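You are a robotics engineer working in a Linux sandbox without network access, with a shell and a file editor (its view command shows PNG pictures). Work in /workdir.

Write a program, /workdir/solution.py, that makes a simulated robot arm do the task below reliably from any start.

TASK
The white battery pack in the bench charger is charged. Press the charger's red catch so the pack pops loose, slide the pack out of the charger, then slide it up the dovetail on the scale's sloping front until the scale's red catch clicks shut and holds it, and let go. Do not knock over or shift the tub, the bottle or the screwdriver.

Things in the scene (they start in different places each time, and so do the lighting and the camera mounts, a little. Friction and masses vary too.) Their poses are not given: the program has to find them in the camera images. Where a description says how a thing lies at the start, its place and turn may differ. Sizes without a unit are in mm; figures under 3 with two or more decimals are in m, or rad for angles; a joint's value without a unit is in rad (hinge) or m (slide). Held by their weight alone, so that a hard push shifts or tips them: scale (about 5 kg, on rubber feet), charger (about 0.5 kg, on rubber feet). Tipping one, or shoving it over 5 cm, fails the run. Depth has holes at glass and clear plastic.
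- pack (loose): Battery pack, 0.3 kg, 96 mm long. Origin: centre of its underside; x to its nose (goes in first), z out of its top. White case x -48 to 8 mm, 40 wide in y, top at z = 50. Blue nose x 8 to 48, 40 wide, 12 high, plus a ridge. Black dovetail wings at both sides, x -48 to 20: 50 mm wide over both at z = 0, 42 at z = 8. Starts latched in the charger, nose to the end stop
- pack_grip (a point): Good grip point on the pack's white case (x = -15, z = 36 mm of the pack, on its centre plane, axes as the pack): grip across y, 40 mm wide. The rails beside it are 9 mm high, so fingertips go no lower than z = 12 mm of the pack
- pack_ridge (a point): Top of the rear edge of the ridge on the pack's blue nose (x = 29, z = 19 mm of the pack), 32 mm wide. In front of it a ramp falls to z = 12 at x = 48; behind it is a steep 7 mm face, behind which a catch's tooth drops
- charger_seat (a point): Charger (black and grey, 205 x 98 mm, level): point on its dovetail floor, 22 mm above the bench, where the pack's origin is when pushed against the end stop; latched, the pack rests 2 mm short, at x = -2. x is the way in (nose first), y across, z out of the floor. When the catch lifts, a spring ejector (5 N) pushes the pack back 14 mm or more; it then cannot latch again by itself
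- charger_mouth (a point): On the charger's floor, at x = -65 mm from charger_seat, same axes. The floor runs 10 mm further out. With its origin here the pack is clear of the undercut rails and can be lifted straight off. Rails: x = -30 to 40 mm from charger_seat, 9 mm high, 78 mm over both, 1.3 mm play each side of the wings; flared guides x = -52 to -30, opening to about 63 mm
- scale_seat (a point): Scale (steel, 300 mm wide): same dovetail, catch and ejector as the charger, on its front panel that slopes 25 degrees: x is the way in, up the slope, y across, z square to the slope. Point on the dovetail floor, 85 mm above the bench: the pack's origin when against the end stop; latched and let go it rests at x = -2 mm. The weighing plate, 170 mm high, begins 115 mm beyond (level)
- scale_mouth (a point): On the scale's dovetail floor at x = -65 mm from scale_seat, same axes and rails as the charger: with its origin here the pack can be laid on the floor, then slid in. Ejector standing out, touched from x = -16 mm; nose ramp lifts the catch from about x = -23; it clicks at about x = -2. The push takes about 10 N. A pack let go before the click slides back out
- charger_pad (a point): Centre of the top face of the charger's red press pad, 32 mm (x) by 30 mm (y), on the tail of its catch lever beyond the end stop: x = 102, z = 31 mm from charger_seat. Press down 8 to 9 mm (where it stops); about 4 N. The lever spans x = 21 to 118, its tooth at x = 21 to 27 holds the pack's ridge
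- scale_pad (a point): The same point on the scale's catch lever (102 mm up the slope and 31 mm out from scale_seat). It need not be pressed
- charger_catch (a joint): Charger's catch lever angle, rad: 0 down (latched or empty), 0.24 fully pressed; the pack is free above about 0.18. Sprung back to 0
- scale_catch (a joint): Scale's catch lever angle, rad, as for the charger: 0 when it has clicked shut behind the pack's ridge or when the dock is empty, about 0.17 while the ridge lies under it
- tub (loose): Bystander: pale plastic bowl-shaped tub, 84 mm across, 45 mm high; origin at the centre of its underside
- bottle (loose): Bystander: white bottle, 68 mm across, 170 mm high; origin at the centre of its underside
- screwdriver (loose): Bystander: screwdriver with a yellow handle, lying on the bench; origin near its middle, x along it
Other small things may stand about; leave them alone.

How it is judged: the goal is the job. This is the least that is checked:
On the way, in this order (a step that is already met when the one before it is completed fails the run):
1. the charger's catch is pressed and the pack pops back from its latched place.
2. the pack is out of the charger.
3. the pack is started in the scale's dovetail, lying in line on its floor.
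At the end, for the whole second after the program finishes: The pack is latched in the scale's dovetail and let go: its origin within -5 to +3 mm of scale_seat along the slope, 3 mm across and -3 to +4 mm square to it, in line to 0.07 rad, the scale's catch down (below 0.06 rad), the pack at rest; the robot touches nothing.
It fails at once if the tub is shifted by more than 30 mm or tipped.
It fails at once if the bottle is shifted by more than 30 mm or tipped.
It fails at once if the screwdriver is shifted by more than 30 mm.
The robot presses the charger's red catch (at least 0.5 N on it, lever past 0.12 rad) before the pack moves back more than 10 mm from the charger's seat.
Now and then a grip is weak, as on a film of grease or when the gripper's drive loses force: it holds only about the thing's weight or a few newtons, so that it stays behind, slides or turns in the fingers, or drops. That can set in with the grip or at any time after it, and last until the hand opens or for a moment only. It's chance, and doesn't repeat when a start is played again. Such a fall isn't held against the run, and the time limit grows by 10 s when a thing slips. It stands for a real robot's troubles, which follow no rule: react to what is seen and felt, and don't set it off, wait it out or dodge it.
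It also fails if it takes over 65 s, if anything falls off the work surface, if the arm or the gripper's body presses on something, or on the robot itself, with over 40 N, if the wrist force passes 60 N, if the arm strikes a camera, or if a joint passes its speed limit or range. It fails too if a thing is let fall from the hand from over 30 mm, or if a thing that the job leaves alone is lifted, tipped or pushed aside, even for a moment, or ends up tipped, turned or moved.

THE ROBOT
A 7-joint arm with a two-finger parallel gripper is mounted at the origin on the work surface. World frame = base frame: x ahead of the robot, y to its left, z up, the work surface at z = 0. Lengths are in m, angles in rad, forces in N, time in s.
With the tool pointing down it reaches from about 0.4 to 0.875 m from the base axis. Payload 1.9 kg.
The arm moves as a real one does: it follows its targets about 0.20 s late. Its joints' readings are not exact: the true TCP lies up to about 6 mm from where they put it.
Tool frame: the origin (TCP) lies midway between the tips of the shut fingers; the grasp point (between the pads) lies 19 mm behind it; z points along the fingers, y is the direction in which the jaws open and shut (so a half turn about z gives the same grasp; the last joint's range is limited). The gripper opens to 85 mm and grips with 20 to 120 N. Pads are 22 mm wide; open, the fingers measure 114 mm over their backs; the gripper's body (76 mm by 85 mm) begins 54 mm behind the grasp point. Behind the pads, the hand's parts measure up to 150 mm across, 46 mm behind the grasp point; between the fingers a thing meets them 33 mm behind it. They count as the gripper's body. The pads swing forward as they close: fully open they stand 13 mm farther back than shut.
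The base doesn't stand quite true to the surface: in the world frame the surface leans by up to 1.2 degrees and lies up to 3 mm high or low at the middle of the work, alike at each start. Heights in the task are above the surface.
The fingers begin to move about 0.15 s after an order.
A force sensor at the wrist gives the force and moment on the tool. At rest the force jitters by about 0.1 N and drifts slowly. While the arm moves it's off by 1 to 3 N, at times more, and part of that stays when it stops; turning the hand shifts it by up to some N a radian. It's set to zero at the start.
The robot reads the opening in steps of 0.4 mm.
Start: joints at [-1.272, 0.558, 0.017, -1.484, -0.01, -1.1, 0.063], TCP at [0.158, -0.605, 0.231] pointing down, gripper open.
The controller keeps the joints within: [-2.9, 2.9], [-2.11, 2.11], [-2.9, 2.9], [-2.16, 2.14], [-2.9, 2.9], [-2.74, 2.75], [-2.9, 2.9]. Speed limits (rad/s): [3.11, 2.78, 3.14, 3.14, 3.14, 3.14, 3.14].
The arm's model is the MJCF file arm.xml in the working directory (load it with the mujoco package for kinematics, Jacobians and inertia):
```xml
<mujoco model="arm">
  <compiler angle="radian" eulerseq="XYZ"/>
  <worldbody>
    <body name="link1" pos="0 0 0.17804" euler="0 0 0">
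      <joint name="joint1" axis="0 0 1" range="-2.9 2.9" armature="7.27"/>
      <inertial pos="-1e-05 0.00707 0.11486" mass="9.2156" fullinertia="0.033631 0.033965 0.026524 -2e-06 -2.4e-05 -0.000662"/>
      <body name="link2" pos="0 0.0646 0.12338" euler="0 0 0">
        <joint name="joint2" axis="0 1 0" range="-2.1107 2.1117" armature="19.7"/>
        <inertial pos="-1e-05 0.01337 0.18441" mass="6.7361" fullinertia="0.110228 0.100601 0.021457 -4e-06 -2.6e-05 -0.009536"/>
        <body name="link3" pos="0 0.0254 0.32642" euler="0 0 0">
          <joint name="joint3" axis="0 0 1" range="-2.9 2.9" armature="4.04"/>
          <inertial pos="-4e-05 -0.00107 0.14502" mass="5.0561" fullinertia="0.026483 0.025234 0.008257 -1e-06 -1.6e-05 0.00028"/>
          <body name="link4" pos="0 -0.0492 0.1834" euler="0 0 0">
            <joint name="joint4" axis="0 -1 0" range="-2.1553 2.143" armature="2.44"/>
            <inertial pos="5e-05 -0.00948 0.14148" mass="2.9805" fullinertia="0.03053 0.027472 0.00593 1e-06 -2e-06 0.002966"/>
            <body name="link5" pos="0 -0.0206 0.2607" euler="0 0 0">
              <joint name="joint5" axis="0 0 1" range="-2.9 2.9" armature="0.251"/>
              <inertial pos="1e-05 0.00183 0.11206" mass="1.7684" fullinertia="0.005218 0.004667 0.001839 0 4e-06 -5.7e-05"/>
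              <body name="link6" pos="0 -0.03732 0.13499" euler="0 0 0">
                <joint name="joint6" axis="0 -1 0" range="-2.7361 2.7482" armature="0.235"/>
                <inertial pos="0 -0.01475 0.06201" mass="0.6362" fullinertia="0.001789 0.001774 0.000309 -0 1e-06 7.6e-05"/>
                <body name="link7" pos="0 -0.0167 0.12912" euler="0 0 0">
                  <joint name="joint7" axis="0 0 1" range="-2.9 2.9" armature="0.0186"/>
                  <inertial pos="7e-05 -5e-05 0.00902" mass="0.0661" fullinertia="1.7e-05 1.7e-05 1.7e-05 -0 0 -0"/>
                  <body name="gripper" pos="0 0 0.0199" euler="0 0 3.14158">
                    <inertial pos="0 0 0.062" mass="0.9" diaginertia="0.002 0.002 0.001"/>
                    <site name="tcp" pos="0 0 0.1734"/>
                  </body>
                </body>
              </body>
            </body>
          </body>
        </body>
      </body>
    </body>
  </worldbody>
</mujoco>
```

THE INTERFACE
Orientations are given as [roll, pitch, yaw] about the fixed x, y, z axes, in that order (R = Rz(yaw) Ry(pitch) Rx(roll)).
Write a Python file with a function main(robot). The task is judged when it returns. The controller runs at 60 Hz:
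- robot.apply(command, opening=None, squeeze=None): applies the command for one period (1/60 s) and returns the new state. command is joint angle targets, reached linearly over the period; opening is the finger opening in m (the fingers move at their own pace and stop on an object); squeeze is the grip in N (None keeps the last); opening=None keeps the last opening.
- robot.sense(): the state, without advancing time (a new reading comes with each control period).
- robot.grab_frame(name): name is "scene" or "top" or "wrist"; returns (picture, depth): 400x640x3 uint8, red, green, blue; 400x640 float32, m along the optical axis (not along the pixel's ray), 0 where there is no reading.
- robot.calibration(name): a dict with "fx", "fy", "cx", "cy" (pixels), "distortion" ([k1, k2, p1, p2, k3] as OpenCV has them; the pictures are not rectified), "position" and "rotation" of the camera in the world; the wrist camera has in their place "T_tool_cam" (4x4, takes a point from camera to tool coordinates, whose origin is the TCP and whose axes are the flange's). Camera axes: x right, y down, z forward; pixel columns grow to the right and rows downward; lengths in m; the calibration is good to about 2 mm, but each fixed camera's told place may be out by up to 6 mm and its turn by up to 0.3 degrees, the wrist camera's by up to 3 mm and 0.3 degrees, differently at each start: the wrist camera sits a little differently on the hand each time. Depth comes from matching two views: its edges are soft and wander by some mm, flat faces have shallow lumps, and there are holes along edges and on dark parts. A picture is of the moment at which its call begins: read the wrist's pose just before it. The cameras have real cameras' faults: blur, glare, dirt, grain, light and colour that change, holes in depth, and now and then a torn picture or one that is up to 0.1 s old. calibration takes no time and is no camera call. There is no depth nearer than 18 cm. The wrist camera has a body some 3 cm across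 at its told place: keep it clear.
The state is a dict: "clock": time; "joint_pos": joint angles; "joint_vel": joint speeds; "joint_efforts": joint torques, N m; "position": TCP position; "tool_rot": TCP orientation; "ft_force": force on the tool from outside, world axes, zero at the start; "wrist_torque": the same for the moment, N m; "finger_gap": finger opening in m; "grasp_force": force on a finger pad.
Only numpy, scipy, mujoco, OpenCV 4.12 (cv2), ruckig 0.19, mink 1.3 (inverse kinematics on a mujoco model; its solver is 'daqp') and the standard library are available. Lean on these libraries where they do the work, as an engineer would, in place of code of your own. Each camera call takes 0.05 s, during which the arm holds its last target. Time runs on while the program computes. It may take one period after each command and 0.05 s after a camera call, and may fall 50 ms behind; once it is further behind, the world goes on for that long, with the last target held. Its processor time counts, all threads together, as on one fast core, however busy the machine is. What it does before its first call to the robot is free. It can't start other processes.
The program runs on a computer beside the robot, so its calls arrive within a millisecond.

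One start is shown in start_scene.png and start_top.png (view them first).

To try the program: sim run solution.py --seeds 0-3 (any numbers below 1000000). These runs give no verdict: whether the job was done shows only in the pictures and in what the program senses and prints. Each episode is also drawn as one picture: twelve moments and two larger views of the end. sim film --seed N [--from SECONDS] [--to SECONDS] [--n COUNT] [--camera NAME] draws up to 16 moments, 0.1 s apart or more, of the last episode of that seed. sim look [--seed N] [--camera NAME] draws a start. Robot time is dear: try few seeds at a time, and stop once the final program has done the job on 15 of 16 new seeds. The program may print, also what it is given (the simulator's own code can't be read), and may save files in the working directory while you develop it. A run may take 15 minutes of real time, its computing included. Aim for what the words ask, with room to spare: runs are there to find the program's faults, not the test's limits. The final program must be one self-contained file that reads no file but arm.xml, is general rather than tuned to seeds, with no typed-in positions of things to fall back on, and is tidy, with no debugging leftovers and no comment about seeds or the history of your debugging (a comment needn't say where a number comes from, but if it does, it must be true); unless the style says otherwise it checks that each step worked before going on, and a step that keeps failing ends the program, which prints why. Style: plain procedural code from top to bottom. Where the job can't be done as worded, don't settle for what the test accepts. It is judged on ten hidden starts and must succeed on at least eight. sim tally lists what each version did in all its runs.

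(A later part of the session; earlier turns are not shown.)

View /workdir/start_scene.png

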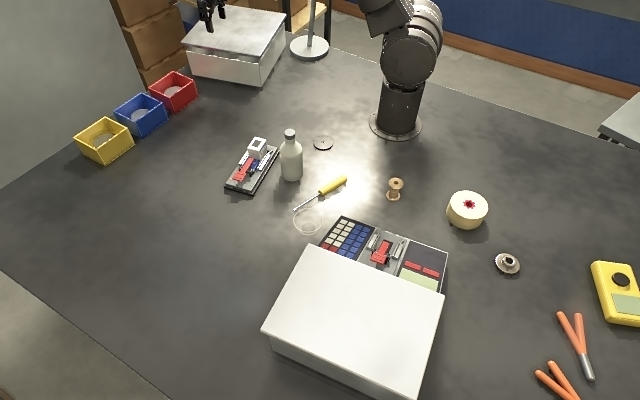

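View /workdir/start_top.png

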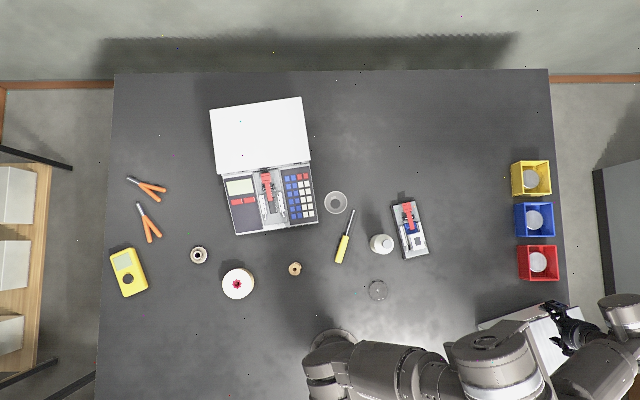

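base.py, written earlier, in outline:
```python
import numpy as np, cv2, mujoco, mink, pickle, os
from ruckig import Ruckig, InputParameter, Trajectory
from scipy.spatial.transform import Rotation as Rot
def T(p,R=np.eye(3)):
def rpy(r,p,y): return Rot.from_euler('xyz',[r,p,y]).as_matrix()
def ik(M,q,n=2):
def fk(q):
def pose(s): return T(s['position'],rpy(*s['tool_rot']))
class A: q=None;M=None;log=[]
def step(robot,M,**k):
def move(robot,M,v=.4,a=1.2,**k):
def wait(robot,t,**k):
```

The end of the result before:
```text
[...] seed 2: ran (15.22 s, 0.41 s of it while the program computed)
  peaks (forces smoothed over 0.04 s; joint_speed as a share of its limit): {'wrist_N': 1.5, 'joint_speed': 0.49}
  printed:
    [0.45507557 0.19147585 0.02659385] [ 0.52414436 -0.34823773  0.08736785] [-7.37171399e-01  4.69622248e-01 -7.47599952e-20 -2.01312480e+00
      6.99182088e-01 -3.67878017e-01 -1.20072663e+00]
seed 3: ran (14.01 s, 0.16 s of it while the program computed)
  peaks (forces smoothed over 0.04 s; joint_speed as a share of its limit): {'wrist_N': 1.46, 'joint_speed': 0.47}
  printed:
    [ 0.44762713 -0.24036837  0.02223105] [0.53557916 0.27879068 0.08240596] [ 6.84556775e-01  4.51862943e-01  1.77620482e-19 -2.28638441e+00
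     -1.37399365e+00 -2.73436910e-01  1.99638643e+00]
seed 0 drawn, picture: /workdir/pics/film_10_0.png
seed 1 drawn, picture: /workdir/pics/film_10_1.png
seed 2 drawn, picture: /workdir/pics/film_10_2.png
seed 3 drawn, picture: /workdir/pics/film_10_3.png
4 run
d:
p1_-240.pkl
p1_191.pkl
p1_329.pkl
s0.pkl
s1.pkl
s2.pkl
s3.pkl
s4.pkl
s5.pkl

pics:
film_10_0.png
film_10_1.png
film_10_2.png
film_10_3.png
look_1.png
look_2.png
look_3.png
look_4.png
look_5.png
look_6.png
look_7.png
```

```bash
cd /workdir; cat > v2.py <<'E'
import pickle,numpy as np,cv2,sys
o=pickle.load(open(sys.argv[1],'rb'))
I=[v[1][0][0][...,::-1] for v in o['v']]
d=o['v'][1][1][0][1];h=cv2.applyColorMap(np.clip((d-.17)/.15*255,0,255).astype(np.uint8),cv2.COLORMAP_TURBO);h[d==0]=0
d=o['v'][5][1][0][1];h2=cv2.applyColorMap(np.clip((d-.17)/.15*255,0,255).astype(np.uint8),cv2.COLORMAP_TURBO);h2[d==0]=0
I+=[h,h2]
cv2.imwrite(sys.argv[2],np.vstack([np.hstack(I[i:i+3]) for i in (0,3,6)]))
E
python v2.py d/p1_329.pkl m.png; python v2.py d/p1_191.pkl m2.png
```

View /workdir/m.png

View /workdir/m2.png

View /workdir/pics/film_10_3.png

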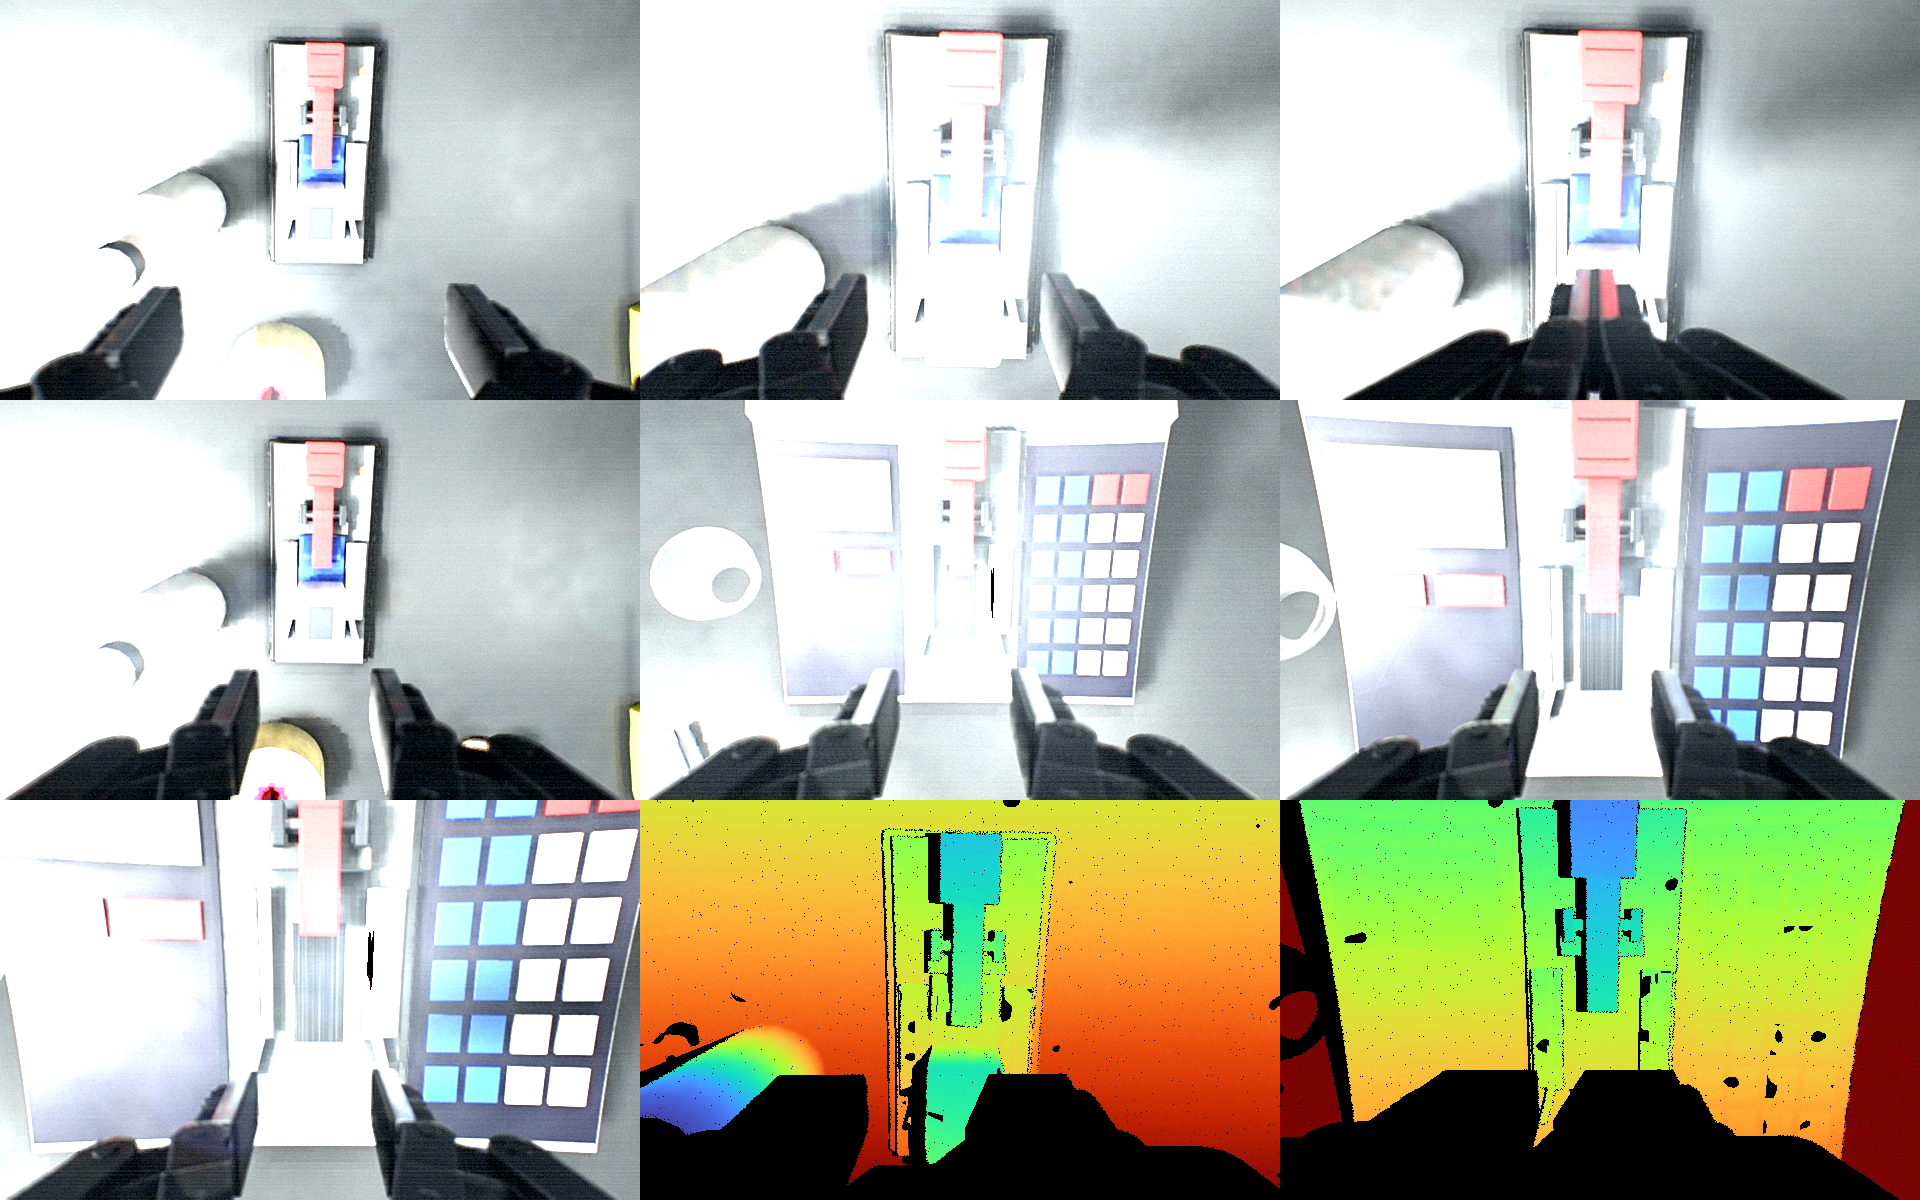

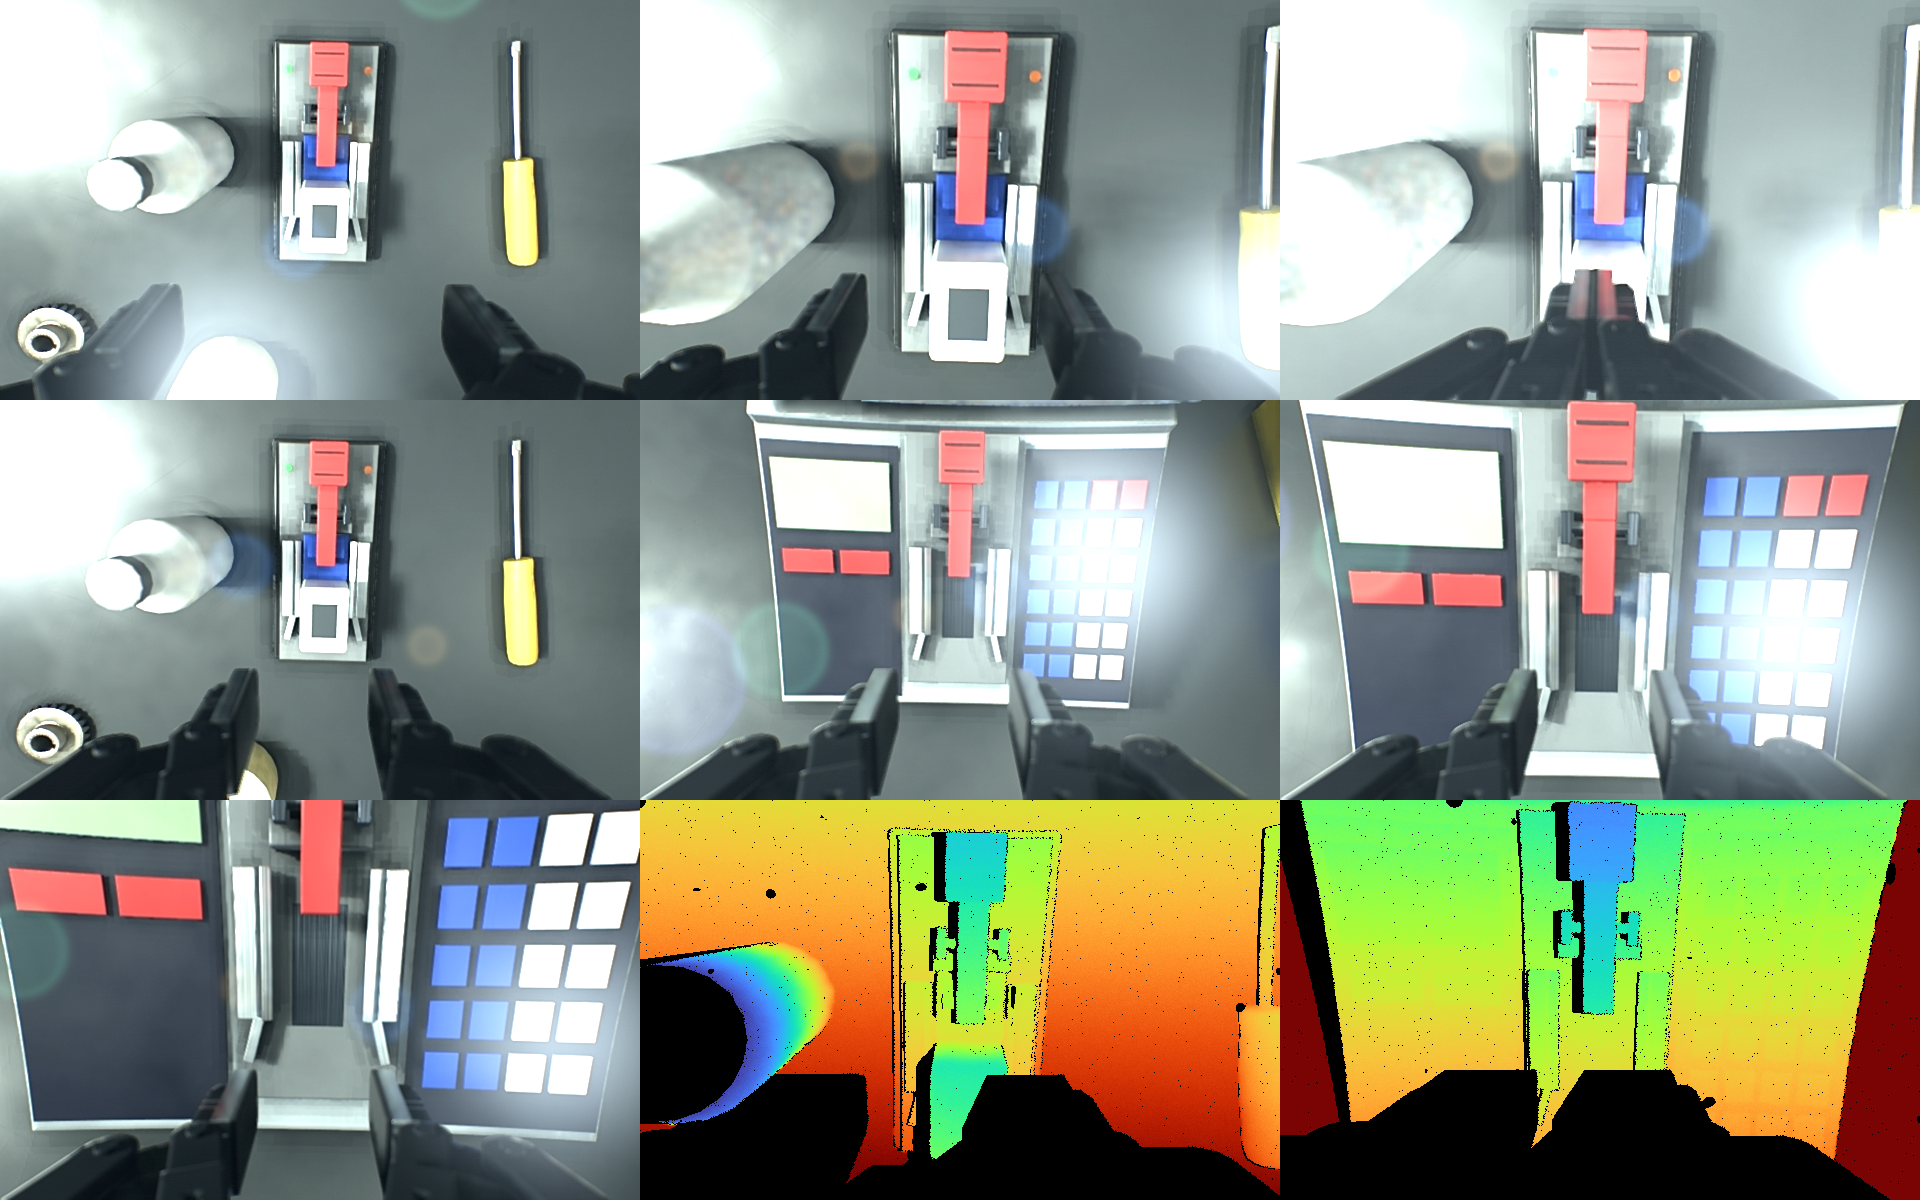

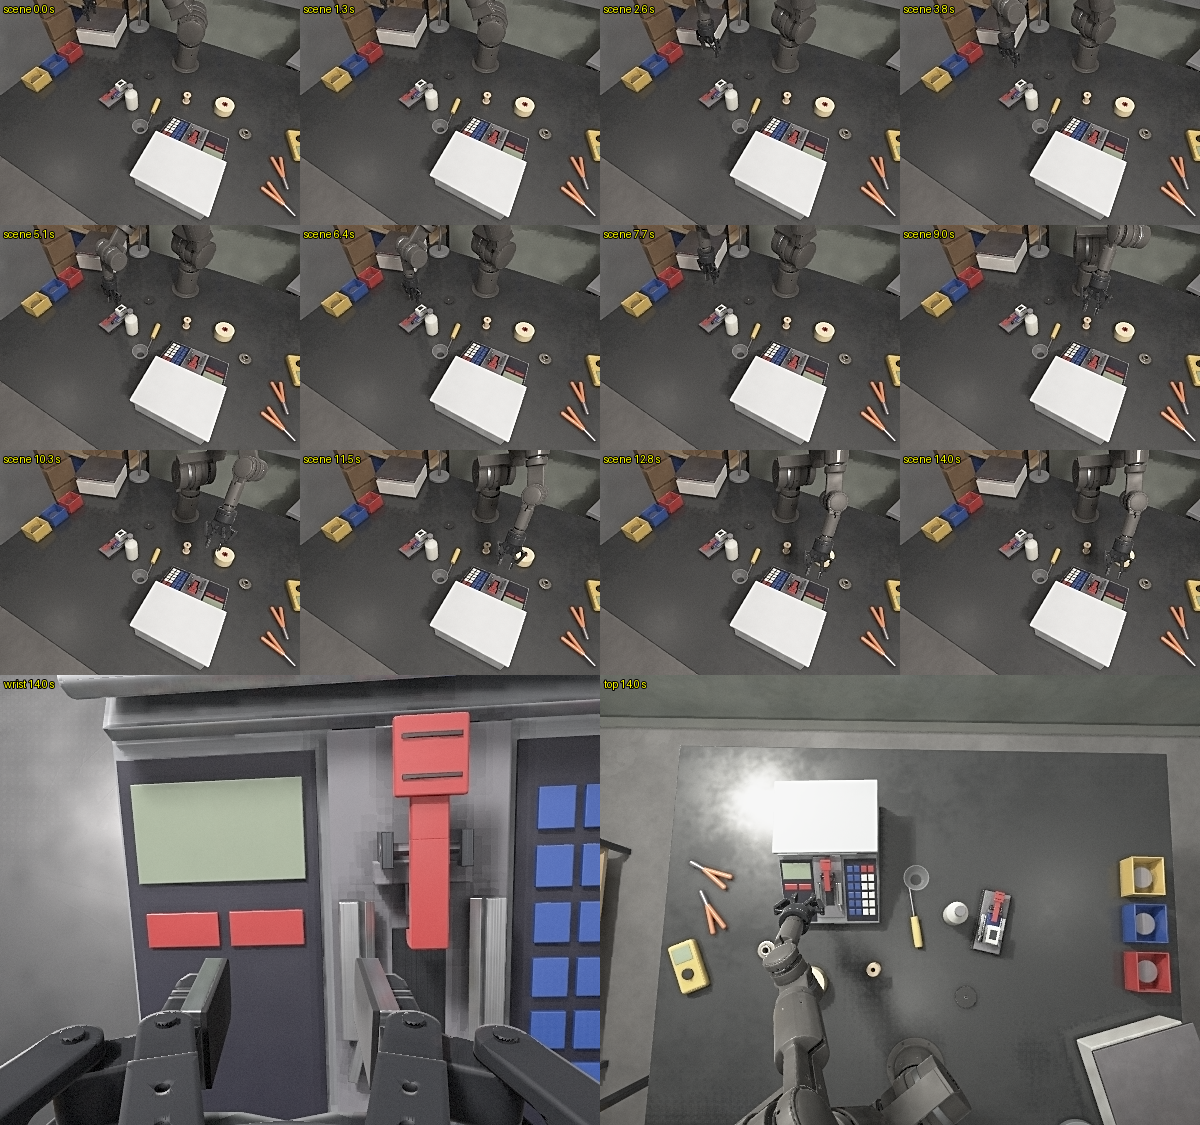

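```bash
cd /workdir; cat > v3.py <<'E'
from base import *
import glob
def rays(c):
    v,u=np.mgrid[:400,:640]
    K=np.array([[c['fx'],0,c['cx']],[0,c['fy'],c['cy']],[0,0,1]])
    r=cv2.undistortPoints(np.stack([u,v],-1).reshape(-1,1,2).astype(np.float64),K,c['distortion']).reshape(400,640,2)
    return np.dstack([r,np.ones((400,640))])
def ortho(p,lo=-.025,hi=.055):
    H=np.full((260,180),np.nan);i=((.15-p[:,0])*1000).astype(int);j=((.09-p[:,1])*1000).astype(int)
    m=(i>=0)&(i<260)&(j>=0)&(j<180);o=np.argsort(p[m,2]);H[i[m][o],j[m][o]]=p[m,2][o]
    h=cv2.applyColorMap(np.clip(np.nan_to_num((H-lo)/(hi-lo)*255),0,255).astype(np.uint8),cv2.COLORMAP_TURBO);h[np.isnan(H)]=0
    h=cv2.resize(h,None,fx=2.5,fy=2.5,interpolation=0);cv2.line(h,(225,0),(225,650),(255,255,255));cv2.line(h,(0,375),(450,375),(255,255,255))
    return h,H
if __name__=='__main__':
  rows=[]
  for f in sorted(glob.glob('d/p1_*')):
    o=pickle.load(open(f,'rb'));R=rays(o['cal']);row=[]
    for k,n in ((0,'c'),(1,'c'),(4,'s'),(5,'s')):
        M,fr=o['v'][k];d=fr[0][1];C=np.linalg.inv(o['o'][n])@M@o['cal']['T_tool_cam']
        p=(R*d[...,None])[d>0]@C[:3,:3].T+C[:3,3]
        h,H=ortho(p);row.append(h)
        if k in(1,5) and '191' in f:
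            np.set_printoptions(linewidth=250,precision=1,suppress=True)
            print(np.nanmedian(H[::5,86:94],1)*1000)
            for r in (48,90,140,190,215): print(150-r,np.nanmedian(H[r-2:r+3,20:160:2],0)*1000)
    rows.append(np.hstack(row))
    L=o['log'];cm=np.array([l[0][:3,3] for l in L]);ac=np.array([l[2]['position'] for l in L]);F=np.array([l[2]['ft_force'] for l in L])
    print([ (k,np.abs(cm[:300-k]-ac[k:300]).max().round(4)) for k in (9,10,11,12,13)])
    if '191' in f:
      for i in range(150,330,6): print(i,(cm[i]*1000).round(1),((ac[i]-cm[i])*1000).round(2),F[i],L[i][2]['finger_gap'])
  cv2.imwrite('m.png',np.vstack(rows[:2]))
E
python v3.py 2>/dev/null
cat > k.py <<'E'
from base import *
np.set_printoptions(precision=2,suppress=True,linewidth=200)
q0=np.array([0, 0.558, 0.0, -1.484, -0.01, -1.1, 0.063])
for lean in (15,20,25):
  G=T([-.015,0,.036],rpy(0,np.radians(lean),0)@DOWN)@T([0,0,.016])
  for nm,pit,z,pts in (('c',0,.022,[(.42,.12),(.42,.35),(.58,.36),(.6,-.35)]),('s',25,.085,[(.5,.15),(.5,-.2),(.63,-.38)])):
    out=[]
    for x,y in pts:
      for yaw in (-.35,0,.35):
        for dx,dz in((0,0),(-.07,0),(-.07,.08),(-.07,.18)):
          M=T([x,y,z+dz],rpy(0,-np.radians(pit),yaw))@T([dx,0,0])@G
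          q=q0.copy();q[0]=np.arctan2(y,x)
          q=ik(M,q,30);out.append(q)
    out=np.array(out);print(lean,nm,out.min(0),out.max(0))
E
python k.py
```

View /workdir/m.png

```text
[(9, np.float64(0.016)), (10, np.float64(0.0111)), (11, np.float64(0.0068)), (12, np.float64(0.007)), (13, np.float64(0.0095))]
[  nan   nan   nan   nan   nan -27.2 -27.3 -27.   -4.3  26.   26.9  26.6  26.5  26.9  27.2  26.5  23.6  23.8  24.2  23.3  15.4  17.3  18.   24.5  17.4  23.5  19.6  23.5  24.2  10.1   9.1  42.2  46.8  47.3  47.9  47.8  48.5  47.8  48.   48.2  47.4
   nan   nan   nan   nan   nan   nan   nan   nan   nan   nan   nan]
102 [-27.2 -27.2 -27.5 -27.7 -28.1 -27.5 -27.7 -28.  -27.5 -27.1 -27.1 -27.9 -27.5 -26.9 -27.3 -24.9 -16.  -15.  -15.7   nan  -5.4  -4.9  -4.6  -5.4  -4.1  -5.1  -4.9  -4.4  -4.9  -4.6   nan   nan   nan  26.3  26.8  26.2  26.4  26.8  27.3  26.3  27.3
  26.8  27.1  27.6  27.   26.4  26.5  26.9  13.6   1.2  -4.2  -4.   -4.4  -4.5  -4.1  -3.8  -3.7  -4.2  -4.7  -4.5  -4.3  -3.7  -9.5 -13.3 -14.2 -17.7 -24.2 -25.9 -26.7 -26. ]
60 [-26.9 -27.4 -27.4 -27.1 -26.5 -26.6 -27.1 -26.8 -27.  -27.1 -26.6 -27.3 -27.5 -27.1 -26.8   nan -14.9 -14.5   nan  -4.2  -3.9  -4.4  -4.1  -4.3  -4.6  -4.3  -4.   -3.8  -4.3  -3.9  16.4  15.6  11.9   nan   nan   nan  24.4  24.5  24.2  24.2  23.9
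  24.   24.   24.   12.6  -3.6  -3.9  -2.6  -3.5  -3.9  -2.7  -2.9  -3.7  -3.6  -3.2  -3.7  -3.8  -3.2  -4.   -3.3  -3.9  -7.3 -13.3 -13.6 -15.3 -20.5 -25.9 -26.4 -26.2 -26.3]
10 [-26.4 -26.4 -25.9 -26.9 -26.5 -26.  -26.4 -26.6 -26.7 -26.4 -26.1 -26.6 -26.3 -25.7 -23.1 -15.5 -13.7   nan  -4.1   nan   5.6   4.8   5.1   5.5   4.7   4.2   6.7   5.4   5.3   7.3   8.2   8.7   8.7   8.5   nan  24.5  25.1  25.1  24.8  23.9  24.2
  22.9  24.3  19.8   8.6   8.7   9.    9.1   8.5   5.1   6.    6.4   6.9   5.    6.    6.3   5.6   5.7   6.1   1.7  -3.1  -9.7 -12.9 -14.3 -19.5 -24.9 -25.  -25.5 -26.4 -24.8]
-40 [-26.1 -25.9 -25.1 -26.1 -25.6 -25.7 -25.6 -25.6 -25.7 -26.1 -25.8 -25.5 -25.8   nan -17.2 -13.5 -12.8   nan  -3.1   3.7   6.2   6.2   5.4   nan   nan   nan   nan   nan  44.1  47.1  47.2  47.4  47.5  48.3  48.   47.7  47.8  48.    nan   nan   nan
   nan   nan   nan   nan   nan   nan   nan   nan   nan   nan   nan   nan   nan   nan   nan   nan   nan   nan   nan   nan   nan   nan -18.  -23.7 -24.8 -25.  -24.3 -24.2 -24.1]
-65 [  nan   nan   nan   nan -25.4 -24.9 -25.5 -25.4 -26.  -26.1 -25.2 -25.2 -25.1   nan -14.4 -13.    nan  -3.5  -2.6  -2.4   5.2   4.4   nan   nan   nan   nan   nan   nan   nan   nan   nan   nan   nan   nan   nan   nan   nan   nan   nan   nan   nan
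   nan   nan   nan   nan   nan   nan   nan   nan   nan   nan   nan   nan   nan   nan   nan   nan   nan   nan   nan   nan   nan   nan   nan   nan   nan   nan   nan   nan   nan]
[ nan  nan  nan  nan  nan  nan  nan  nan  7.7 31.2 31.4 31.3 31.3 31.7 31.7 31.1 28.7 28.7 29.1 28.5 28.7 28.7 28.4 28.8 29.  28.7 28.7 29.2 27.9  nan  2.   2.   2.1  2.1  2.1  2.4  2.4  nan  nan  nan  nan  nan  nan  nan  nan  nan  nan  nan  nan
  nan  nan  nan]
102 [ -8.8  -8.9  -8.7  -8.7  -8.7  -9.6  -8.9  -9.   -9.8  -9.3  -9.6  -9.6  -9.3  -9.8  -9.4   nan   nan   0.1   0.6  -0.3  -0.4  -0.2  -0.1   0.2  -0.2  -0.1   nan   nan   nan   nan  30.8  31.3  31.6  31.   31.2  31.8  30.9  31.2  31.   31.5  31.3
  31.   31.1  31.2  30.9  21.9   1.8  -0.4   0.1  -0.1   0.1  -0.1  -0.2  -0.4  -0.7  -0.3  -0.3   0.2  -1.2  -7.3 -10.1  -9.9 -10.3  -9.6 -10.2  -9.9  -9.8  -9.5 -10.  -10.2]
60 [ -5.7  -5.5  -5.7  -5.4  -5.5  -5.8  -5.2  -5.7  -5.7  -5.8  -7.7  -7.1  -7.2  -8.5 -10.    nan  -0.3   0.5   0.5   0.2   0.6   0.    0.4   0.2   0.3  -0.    0.7  20.9  21.7  21.8   nan   nan   nan  28.5  28.7  29.1  29.   28.8  28.7  28.5  28.5
  17.1  -0.1   0.1  21.4  19.7  17.5   2.3   0.5   0.7   0.2   0.5   0.5   0.3   1.    0.4   0.7   0.2  -2.6  -9.2  -9.6  -8.   -7.6  -7.2  -7.4  -7.3  -5.3  -5.5  -5.5  -5.3]
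10 [-4.9 -4.9 -4.8 -5.2 -4.8 -5.3 -4.8 -5.1 -6.  -6.9 -7.1 -7.2 -7.5 -8.7  nan  nan  nan  9.3 10.2 10.  10.3 10.   9.  11.4 10.9  9.   0.7  0.9  1.2  nan  nan  nan  nan 28.  28.7 28.7 28.2 28.2 28.4 27.8 24.5  5.7  1.8  1.1  1.2  1.3  0.5  0.8 10.4
 11.4  9.7 10.3 10.2  9.8 10.6 10.2  6.4  0.6 -7.  -8.8 -8.5 -6.5 -7.  -6.9 -6.9 -5.4 -4.9 -4.4 -5.3 -5. ]
-40 [ nan  nan  nan  nan  nan  nan  nan  nan  nan  nan  nan  nan  nan  nan  nan  nan  nan  nan  nan  9.9 11.  10.8 10.6 11.7 11.   2.5  1.3  1.7  1.5  1.6  2.   nan  nan  nan  nan  nan  nan  nan  nan  nan  nan  nan  nan  nan  nan  nan  nan  nan  nan
  nan  nan  nan  nan  nan  nan  nan  nan  nan  nan  nan -6.  -6.3 -6.2 -5.8 -5.9 -3.7 -4.3 -4.5 -4.2 -3.4]
-65 [nan nan nan nan nan nan nan nan nan nan nan nan nan nan nan nan nan nan nan 8.4 2.  2.9 2.2 nan nan nan nan nan nan nan nan nan nan nan nan nan nan nan nan nan nan nan nan nan nan nan nan nan nan nan nan nan nan nan nan nan nan nan nan nan nan nan
 nan nan nan nan nan nan nan nan]
[(9, np.float64(0.0177)), (10, np.float64(0.012)), (11, np.float64(0.0072)), (12, np.float64(0.0063)), (13, np.float64(0.01))]
150 [389.4  15.3 281.9] [-27.6 -72.5   4.9] [-1.   0.3 -0.8] 0.085275
156 [403.3  52.8 280.7] [-28.7 -73.    4.5] [ 0.4 -1.3  0.2] 0.085275
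162 [417.3  90.3 279.6] [-28.3 -73.3   4.6] [ 0.1  0.1 -2. ] 0.085275
168 [431.2 127.4 278.5] [-27.4 -73.1   4.7] [-1.5 -0.9  2. ] 0.085275
174 [443.  159.2 277.6] [-24.4 -67.4   4.7] [-1.8  0.5 -0.8] 0.085275
180 [450.9 180.2 276.9] [-19.4 -53.1   4.1] [1.6 1.3 1. ] 0.085275
186 [454.5 190.  276.6] [-12.9 -33.7   2.8] [-0.7 -1.6  1.2] 0.085275
192 [455.1 191.5 276.6] [ -6.8 -15.5   1.6] [-1.1  2.3  0.4] 0.085275
198 [455.1 191.5 276.6] [-3.  -5.8  1.1] [-0.2  1.2  0.9] 0.085275
204 [455.1 191.5 276.6] [-1.3 -2.5  1. ] [0.1 0.5 0. ] 0.085275
210 [455.1 191.5 276.6] [-0.5 -1.5  1.1] [ 0.5 -0.2 -0.2] 0.085275
216 [455.1 191.5 276.6] [-0.1 -1.1  0.9] [-0.4 -0.   0.2] 0.085275
222 [455.1 191.5 276.6] [ 0.1 -0.8  0.6] [0.2 0.  0.2] 0.085275
228 [455.1 191.5 276.6] [ 0.1 -0.6  0.3] [-0.1 -0.1  0.2] 0.085275
234 [455.2 191.4 275. ] [-0.2 -0.   1.6] [0.2 0.3 0.3] 0.085275
240 [455.9 191.3 264.5] [-1.   0.4 11.8] [0.2 0.  0.7] 0.079969
246 [457.5 190.8 242.1] [ 0.1  2.1 32.1] [0.9 0.  0.6] 0.066325
252 [459.7 190.3 210.1] [ 1.1  4.3 52.1] [ 0.9 -0.2  1.7] 0.059882
258 [462.  189.7 177.1] [ 0.3  5.7 61.6] [-1.1 -0.7 -1.6] 0.059882
264 [463.7 189.2 152.3] [ 0.3  7.  56.3] [ 0.6 -0.  -1.8] 0.059882
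270 [464.6 189.  139.4] [ 0.5  6.9 39.3] [-0.1 -1.  -2. ] 0.059882
276 [464.7 188.9 136.6] [ 0.8  6.1 19.4] [ 0.9  0.4 -0.6] 0.059882
282 [464.7 188.9 136.6] [0.9 5.3 7. ] [-0.4  1.  -1.3] 0.059882
288 [464.7 188.9 136.6] [0.6 3.8 2.8] [-0.1 -0.2 -0.4] 0.059882
294 [464.7 188.9 136.6] [0.7 2.5 1.9] [-0.4  0.5  0.4] 0.059882
300 [464.7 188.9 136.6] [0.6 1.5 1.4] [ 0.1 -0.  -0.1] 0.059882
306 [464.7 188.9 136.6] [0.5 0.9 1.2] [ 0.  -0.2  0.4] 0.059882
312 [464.7 188.9 136.6] [0.4 0.6 1.1] [ 0.1 -0.2  0.3] 0.059882
318 [464.7 188.9 136.6] [0.  0.2 0.2] [-0.2  0.1  0.5] 0.059882
324 [464.7 188.9 136.6] [-0.1  0.2  0. ] [0.1 0.3 0.2] 0.058745
[(9, np.float64(0.0179)), (10, np.float64(0.0121)), (11, np.float64(0.0073)), (12, np.float64(0.0059)), (13, np.float64(0.0101))]
15 c [-0.49  0.26 -0.   -2.17 -0.23 -1.41 -0.77] [ 0.76  1.    0.   -1.17  0.34 -0.63  0.98]
15 s [-0.67  0.13 -0.   -2.34 -0.51 -1.1  -1.19] [ 0.58  0.81  0.   -1.35  0.34 -0.18  1.41]
20 c [-0.48  0.31 -0.   -2.11 -0.29 -1.52 -0.73] [ 0.74  1.06  0.   -1.06  0.41 -0.74  0.92]
20 s [-0.63  0.17 -0.   -2.23 -0.18 -1.15 -1.05] [ 0.53  0.83  0.   -1.31  0.15 -0.32  1.05]
25 c [-0.47  0.35 -0.   -2.05 -0.33 -1.64 -0.7 ] [ 0.73  1.12  0.   -0.95  0.47 -0.84  0.86]
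25 s [-0.6   0.21 -0.   -2.16 -0.   -1.21 -0.95] [ 0.49  0.86  0.   -1.27  0.   -0.46  0.84]
```

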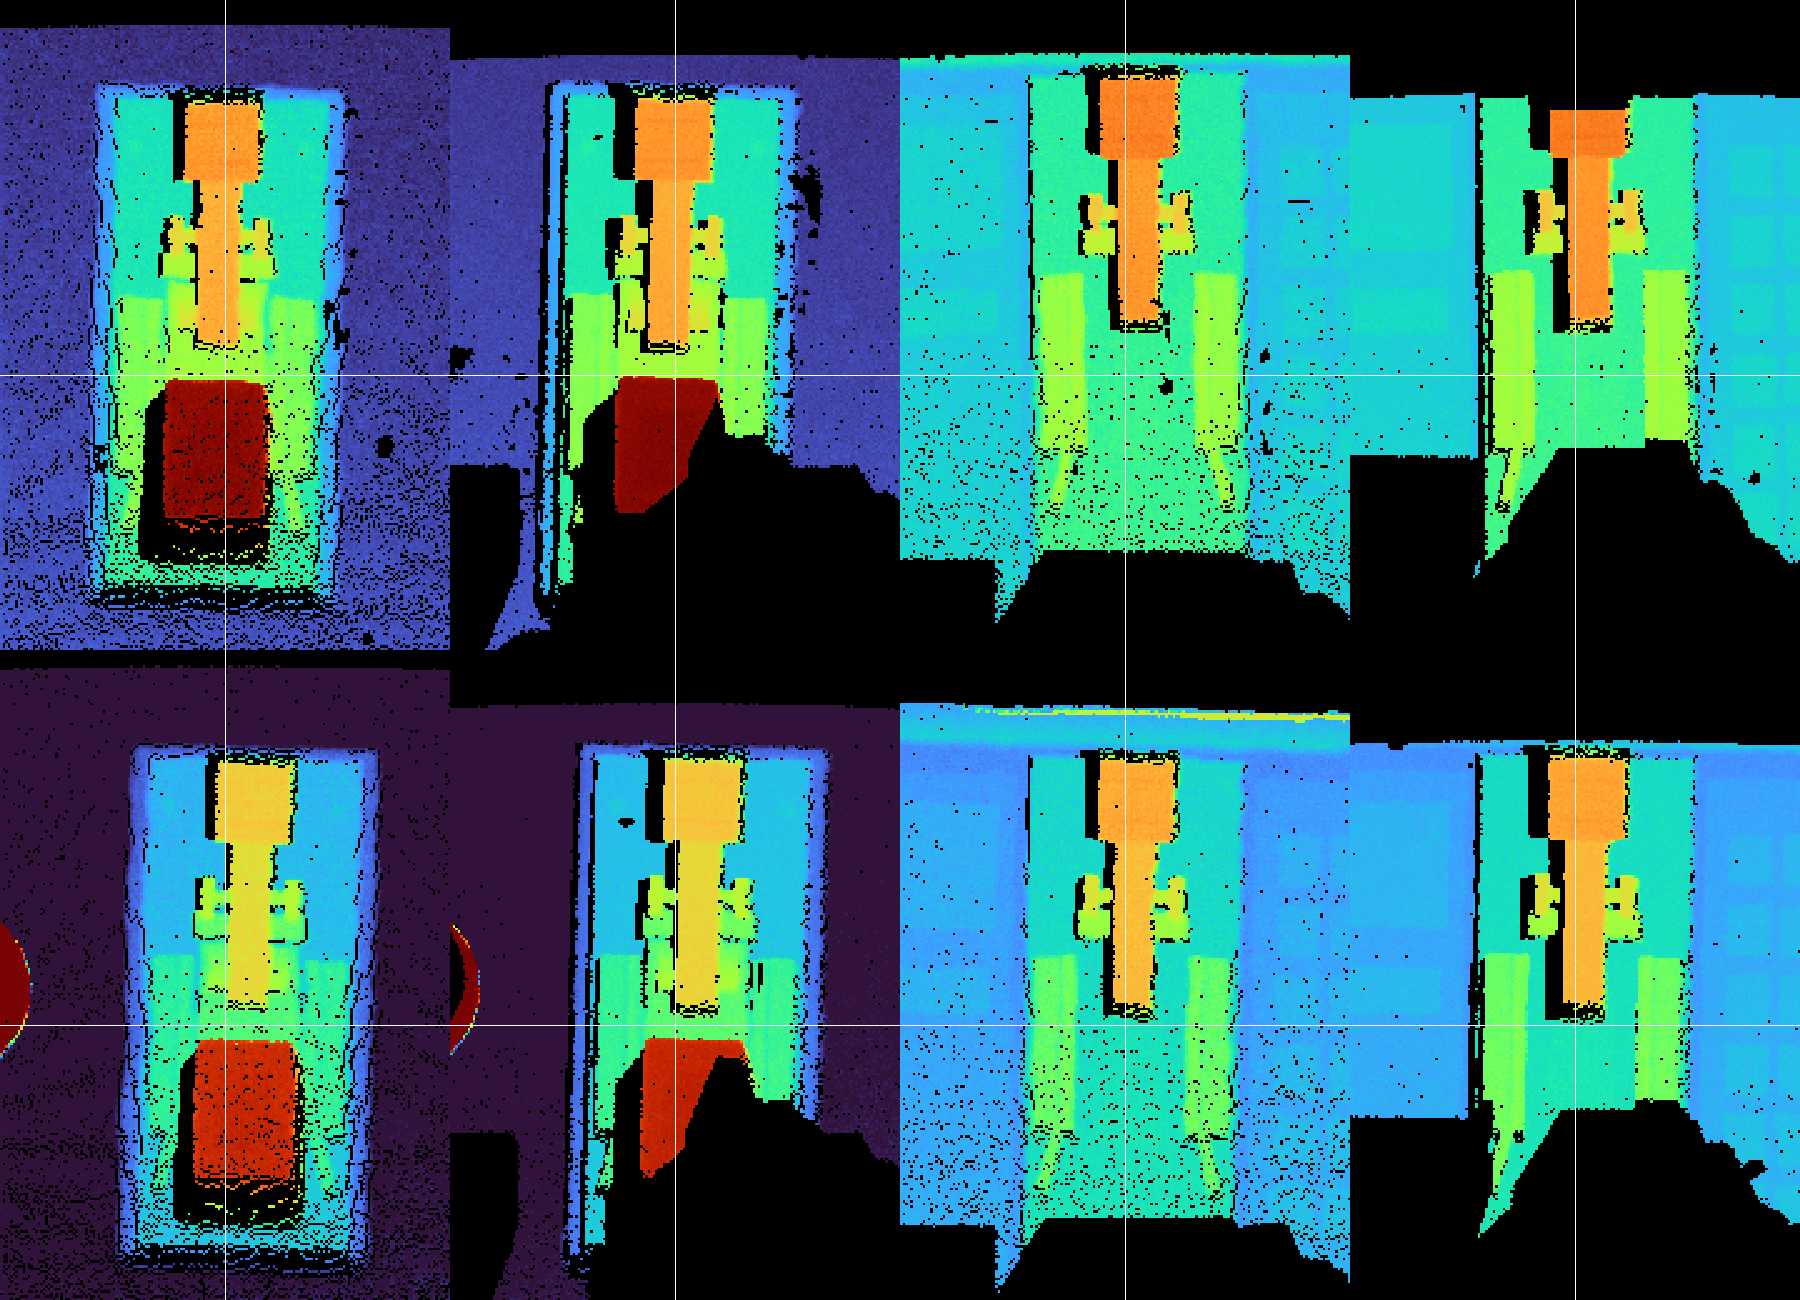

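```bash
cd /workdir; cat > v4.py <<'E'
from base import *
np.set_printoptions(precision=1,suppress=True,linewidth=200)
o=pickle.load(open('d/p1_191.pkl','rb'));L=o['log']
qc=np.array([l[1] for l in L]);q=np.array([l[2]['joint_pos'] for l in L]);tau=np.array([l[2]['joint_efforts'] for l in L])
from scipy.signal import lfilter
from scipy.optimize import least_squares
def mod(p,x):
    t=np.arange(len(x));x=np.interp(t-p[0],t,x);a=np.exp(-1/p[1]);return lfilter([1-a],[1,-a],x-x[0])+x[0]
E=[]
for j in (0,1,3,4,5,6):
    r=least_squares(lambda p:mod(p,qc[:330,j])-q[:330,j],[6.3,6]);print(j,r.x,np.abs(r.fun).max()*1000)
E=np.array([mod([6,6],qc[:,j]) for j in range(7)]).T-q
for i in range(200,330,5):print(i,(qc[i]-q[i])*1000,E[i]*1000,tau[i])
E
python v4.py
```

```text
0 [6.3 5.6] 11.054569185956709
1 [7.9 4.4] 7.092022543614865
3 [6.1 6.8] 8.221952913059827
4 [167.2   0.1] 10.356436685873096
5 [5.5 7. ] 5.171643027918726
6 [5.2 7.1] 8.480411188213758
200 [ 5.2  8.5  0.1  9.2  0.4 -2.4  2.8] [-1.3  3.4  0.1  2.5  0.4 -0.8  1.7] [  8.8 -24.9 -10.7  27.4   3.9  -2.    0.6]
205 [ 2.6  5.2  0.1  4.7  0.4 -1.1  1.7] [-0.2  3.   0.1  1.7  0.4 -0.4  1.2] [ 11.9 -17.3 -10.6  28.2   4.   -2.    0.6]
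210 [ 1.9  3.9  0.1  2.5  0.4 -0.5  1. ] [ 0.7  2.9  0.1  1.2  0.4 -0.2  0.7] [ 13.2 -13.2 -10.5  28.5   4.1  -2.    0.6]
215 [ 1.6  2.9  0.2  1.4  0.5 -0.3  0.7] [ 1.   2.5  0.2  0.9  0.5 -0.1  0.6] [ 13.6 -12.5 -10.4  28.6   4.2  -2.    0.6]
220 [ 1.3  2.   0.1  0.8  0.4 -0.1  0.4] [ 1.   1.8  0.1  0.6  0.4 -0.1  0.4] [ 13.6 -13.1 -10.4  28.7   4.3  -1.9   0.6]
225 [ 1.   1.2  0.1  0.5  0.4 -0.1  0.3] [ 0.9  1.1  0.1  0.4  0.4 -0.1  0.3] [ 13.5 -13.4 -10.2  28.7   4.4  -1.9   0.6]
230 [0.4 0.4 0.1 0.1 0.4 0.1 0.1] [ 0.3  0.3  0.1  0.1  0.4 -0.   0.1] [ 13.5 -13.2 -10.   28.7   4.6  -1.9   0.6]
235 [-0.   2.9  0.2 -3.3 -1.   6.1 -0.2] [ 0.2  0.2  0.2  0.1 -1.  -0.   0.1] [ 13.4 -12.2  -9.9  28.4   3.3  -1.8   0.6]
240 [ -1.   12.9   0.2 -16.1  -1.2  29.4  -1.1] [ 0.1  0.1  0.2 -0.5 -1.2  1.   0. ] [12.9 -5.1 -9.8 22.6  3.2  0.3  0.5]
245 [ -2.7  30.6   0.2 -38.8  -1.3  67.1  -2.8] [-0.2  0.6  0.2 -5.  -1.3  3.3 -0.3] [10.   8.4 -9.7  0.7  2.9  3.   0.4]
250 [ -5.2  52.9   0.1 -61.1  -1.3 102.4  -5.2] [-1.1  1.3  0.1 -9.7 -1.3 -0.7 -1.1] [ 4.3 19.6 -9.7 -6.9  2.7  2.6  0. ]
255 [ -7.8  72.9   0.1 -69.9  -1.2 130.9  -7.8] [-2.6  1.8  0.1 -9.2 -1.2 -0.9 -2.7] [-3.1 23.1 -9.8 -4.6  2.7  3.  -0.5]
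260 [-10.2  82.4   0.1 -67.4  -1.2 138.1  -8.4] [-4.7  2.   0.1 -9.3 -1.2 -0.4 -3. ] [-11.4  16.1  -9.9  -3.7   2.8   2.8  -0.6]
265 [-11.9  75.8   0.1 -55.7  -1.3 121.9  -7.9] [-7.1  1.3  0.1 -9.4 -1.3  1.1 -3.1] [-17.1  -3.5 -10.1  -2.    2.8   2.5  -0.6]
270 [-11.5  55.8   0.1 -40.5  -1.2  90.4  -6.6] [-8.  -0.6  0.1 -9.3 -1.2  2.8 -3.2] [-14.3 -28.2 -10.2  -0.6   2.8   2.1  -0.6]
275 [-10.   30.3   0.1 -26.3  -1.2  54.4  -5.2] [-8.  -2.8  0.1 -9.  -1.2  4.  -3.2] [-13.2 -46.2 -10.4  -0.1   2.9   1.9  -0.6]
280 [ -8.9  11.1   0.1 -16.7  -1.2  27.8  -3.8] [-7.9 -4.3  0.1 -8.7 -1.2  4.4 -2.9] [-14.9 -52.9 -10.5  -1.5   2.7   1.9  -0.6]
285 [ -7.1   2.9   0.1 -10.1  -1.3  13.1  -2.5] [-6.7 -3.8  0.1 -6.6 -1.3  3.  -2. ] [-14.6 -42.1 -10.4  -1.4   2.5   1.9  -0.6]
290 [-5.   1.7  0.1 -5.9 -1.2  6.3 -1.6] [-4.8 -1.2  0.1 -4.4 -1.2  1.9 -1.4] [-14.  -28.4 -10.4  -1.7   2.1   2.   -0.6]
295 [-3.1  1.8  0.1 -3.7 -1.2  3.  -1.1] [-3.1  0.5  0.1 -3.  -1.2  1.1 -1. ] [-13.8 -26.6 -10.3  -2.1   1.8   2.   -0.6]
300 [-1.8  1.7  0.1 -2.3 -1.2  1.6 -0.8] [-1.7  1.2  0.1 -2.  -1.2  0.8 -0.7] [-13.7 -23.9 -10.2  -2.1   1.5   2.   -0.6]
305 [-0.9  1.8  0.1 -1.4 -1.2  0.8 -0.5] [-0.8  1.5  0.1 -1.3 -1.2  0.5 -0.5] [-13.8 -20.8 -10.1  -2.1   1.2   2.   -0.6]
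310 [-0.4  1.7  0.1 -0.9 -1.3  0.5 -0.4] [-0.4  1.6  0.1 -0.9 -1.3  0.3 -0.4] [-13.9 -17.5 -10.1  -2.2   0.9   2.   -0.6]
315 [-0.   0.7  0.1 -0.4 -1.2  0.2 -0.2] [ 0.   0.7  0.1 -0.3 -1.2  0.1 -0.2] [-14.  -21.6  -9.9  -2.2   0.3   2.   -0.6]
320 [ 0.   0.1  0.1 -0.2 -1.2  0.1 -0.1] [ 0.   0.1  0.1 -0.2 -1.2  0.1 -0.1] [-14.1 -22.   -9.8  -2.2  -0.    2.   -0.6]
325 [ 0.1 -0.   0.1 -0.1 -1.2  0.1 -0.1] [ 0.1 -0.   0.1 -0.1 -1.2  0.1 -0.1] [-14.1 -21.4  -9.7  -2.2  -0.3   2.   -0.6]
```

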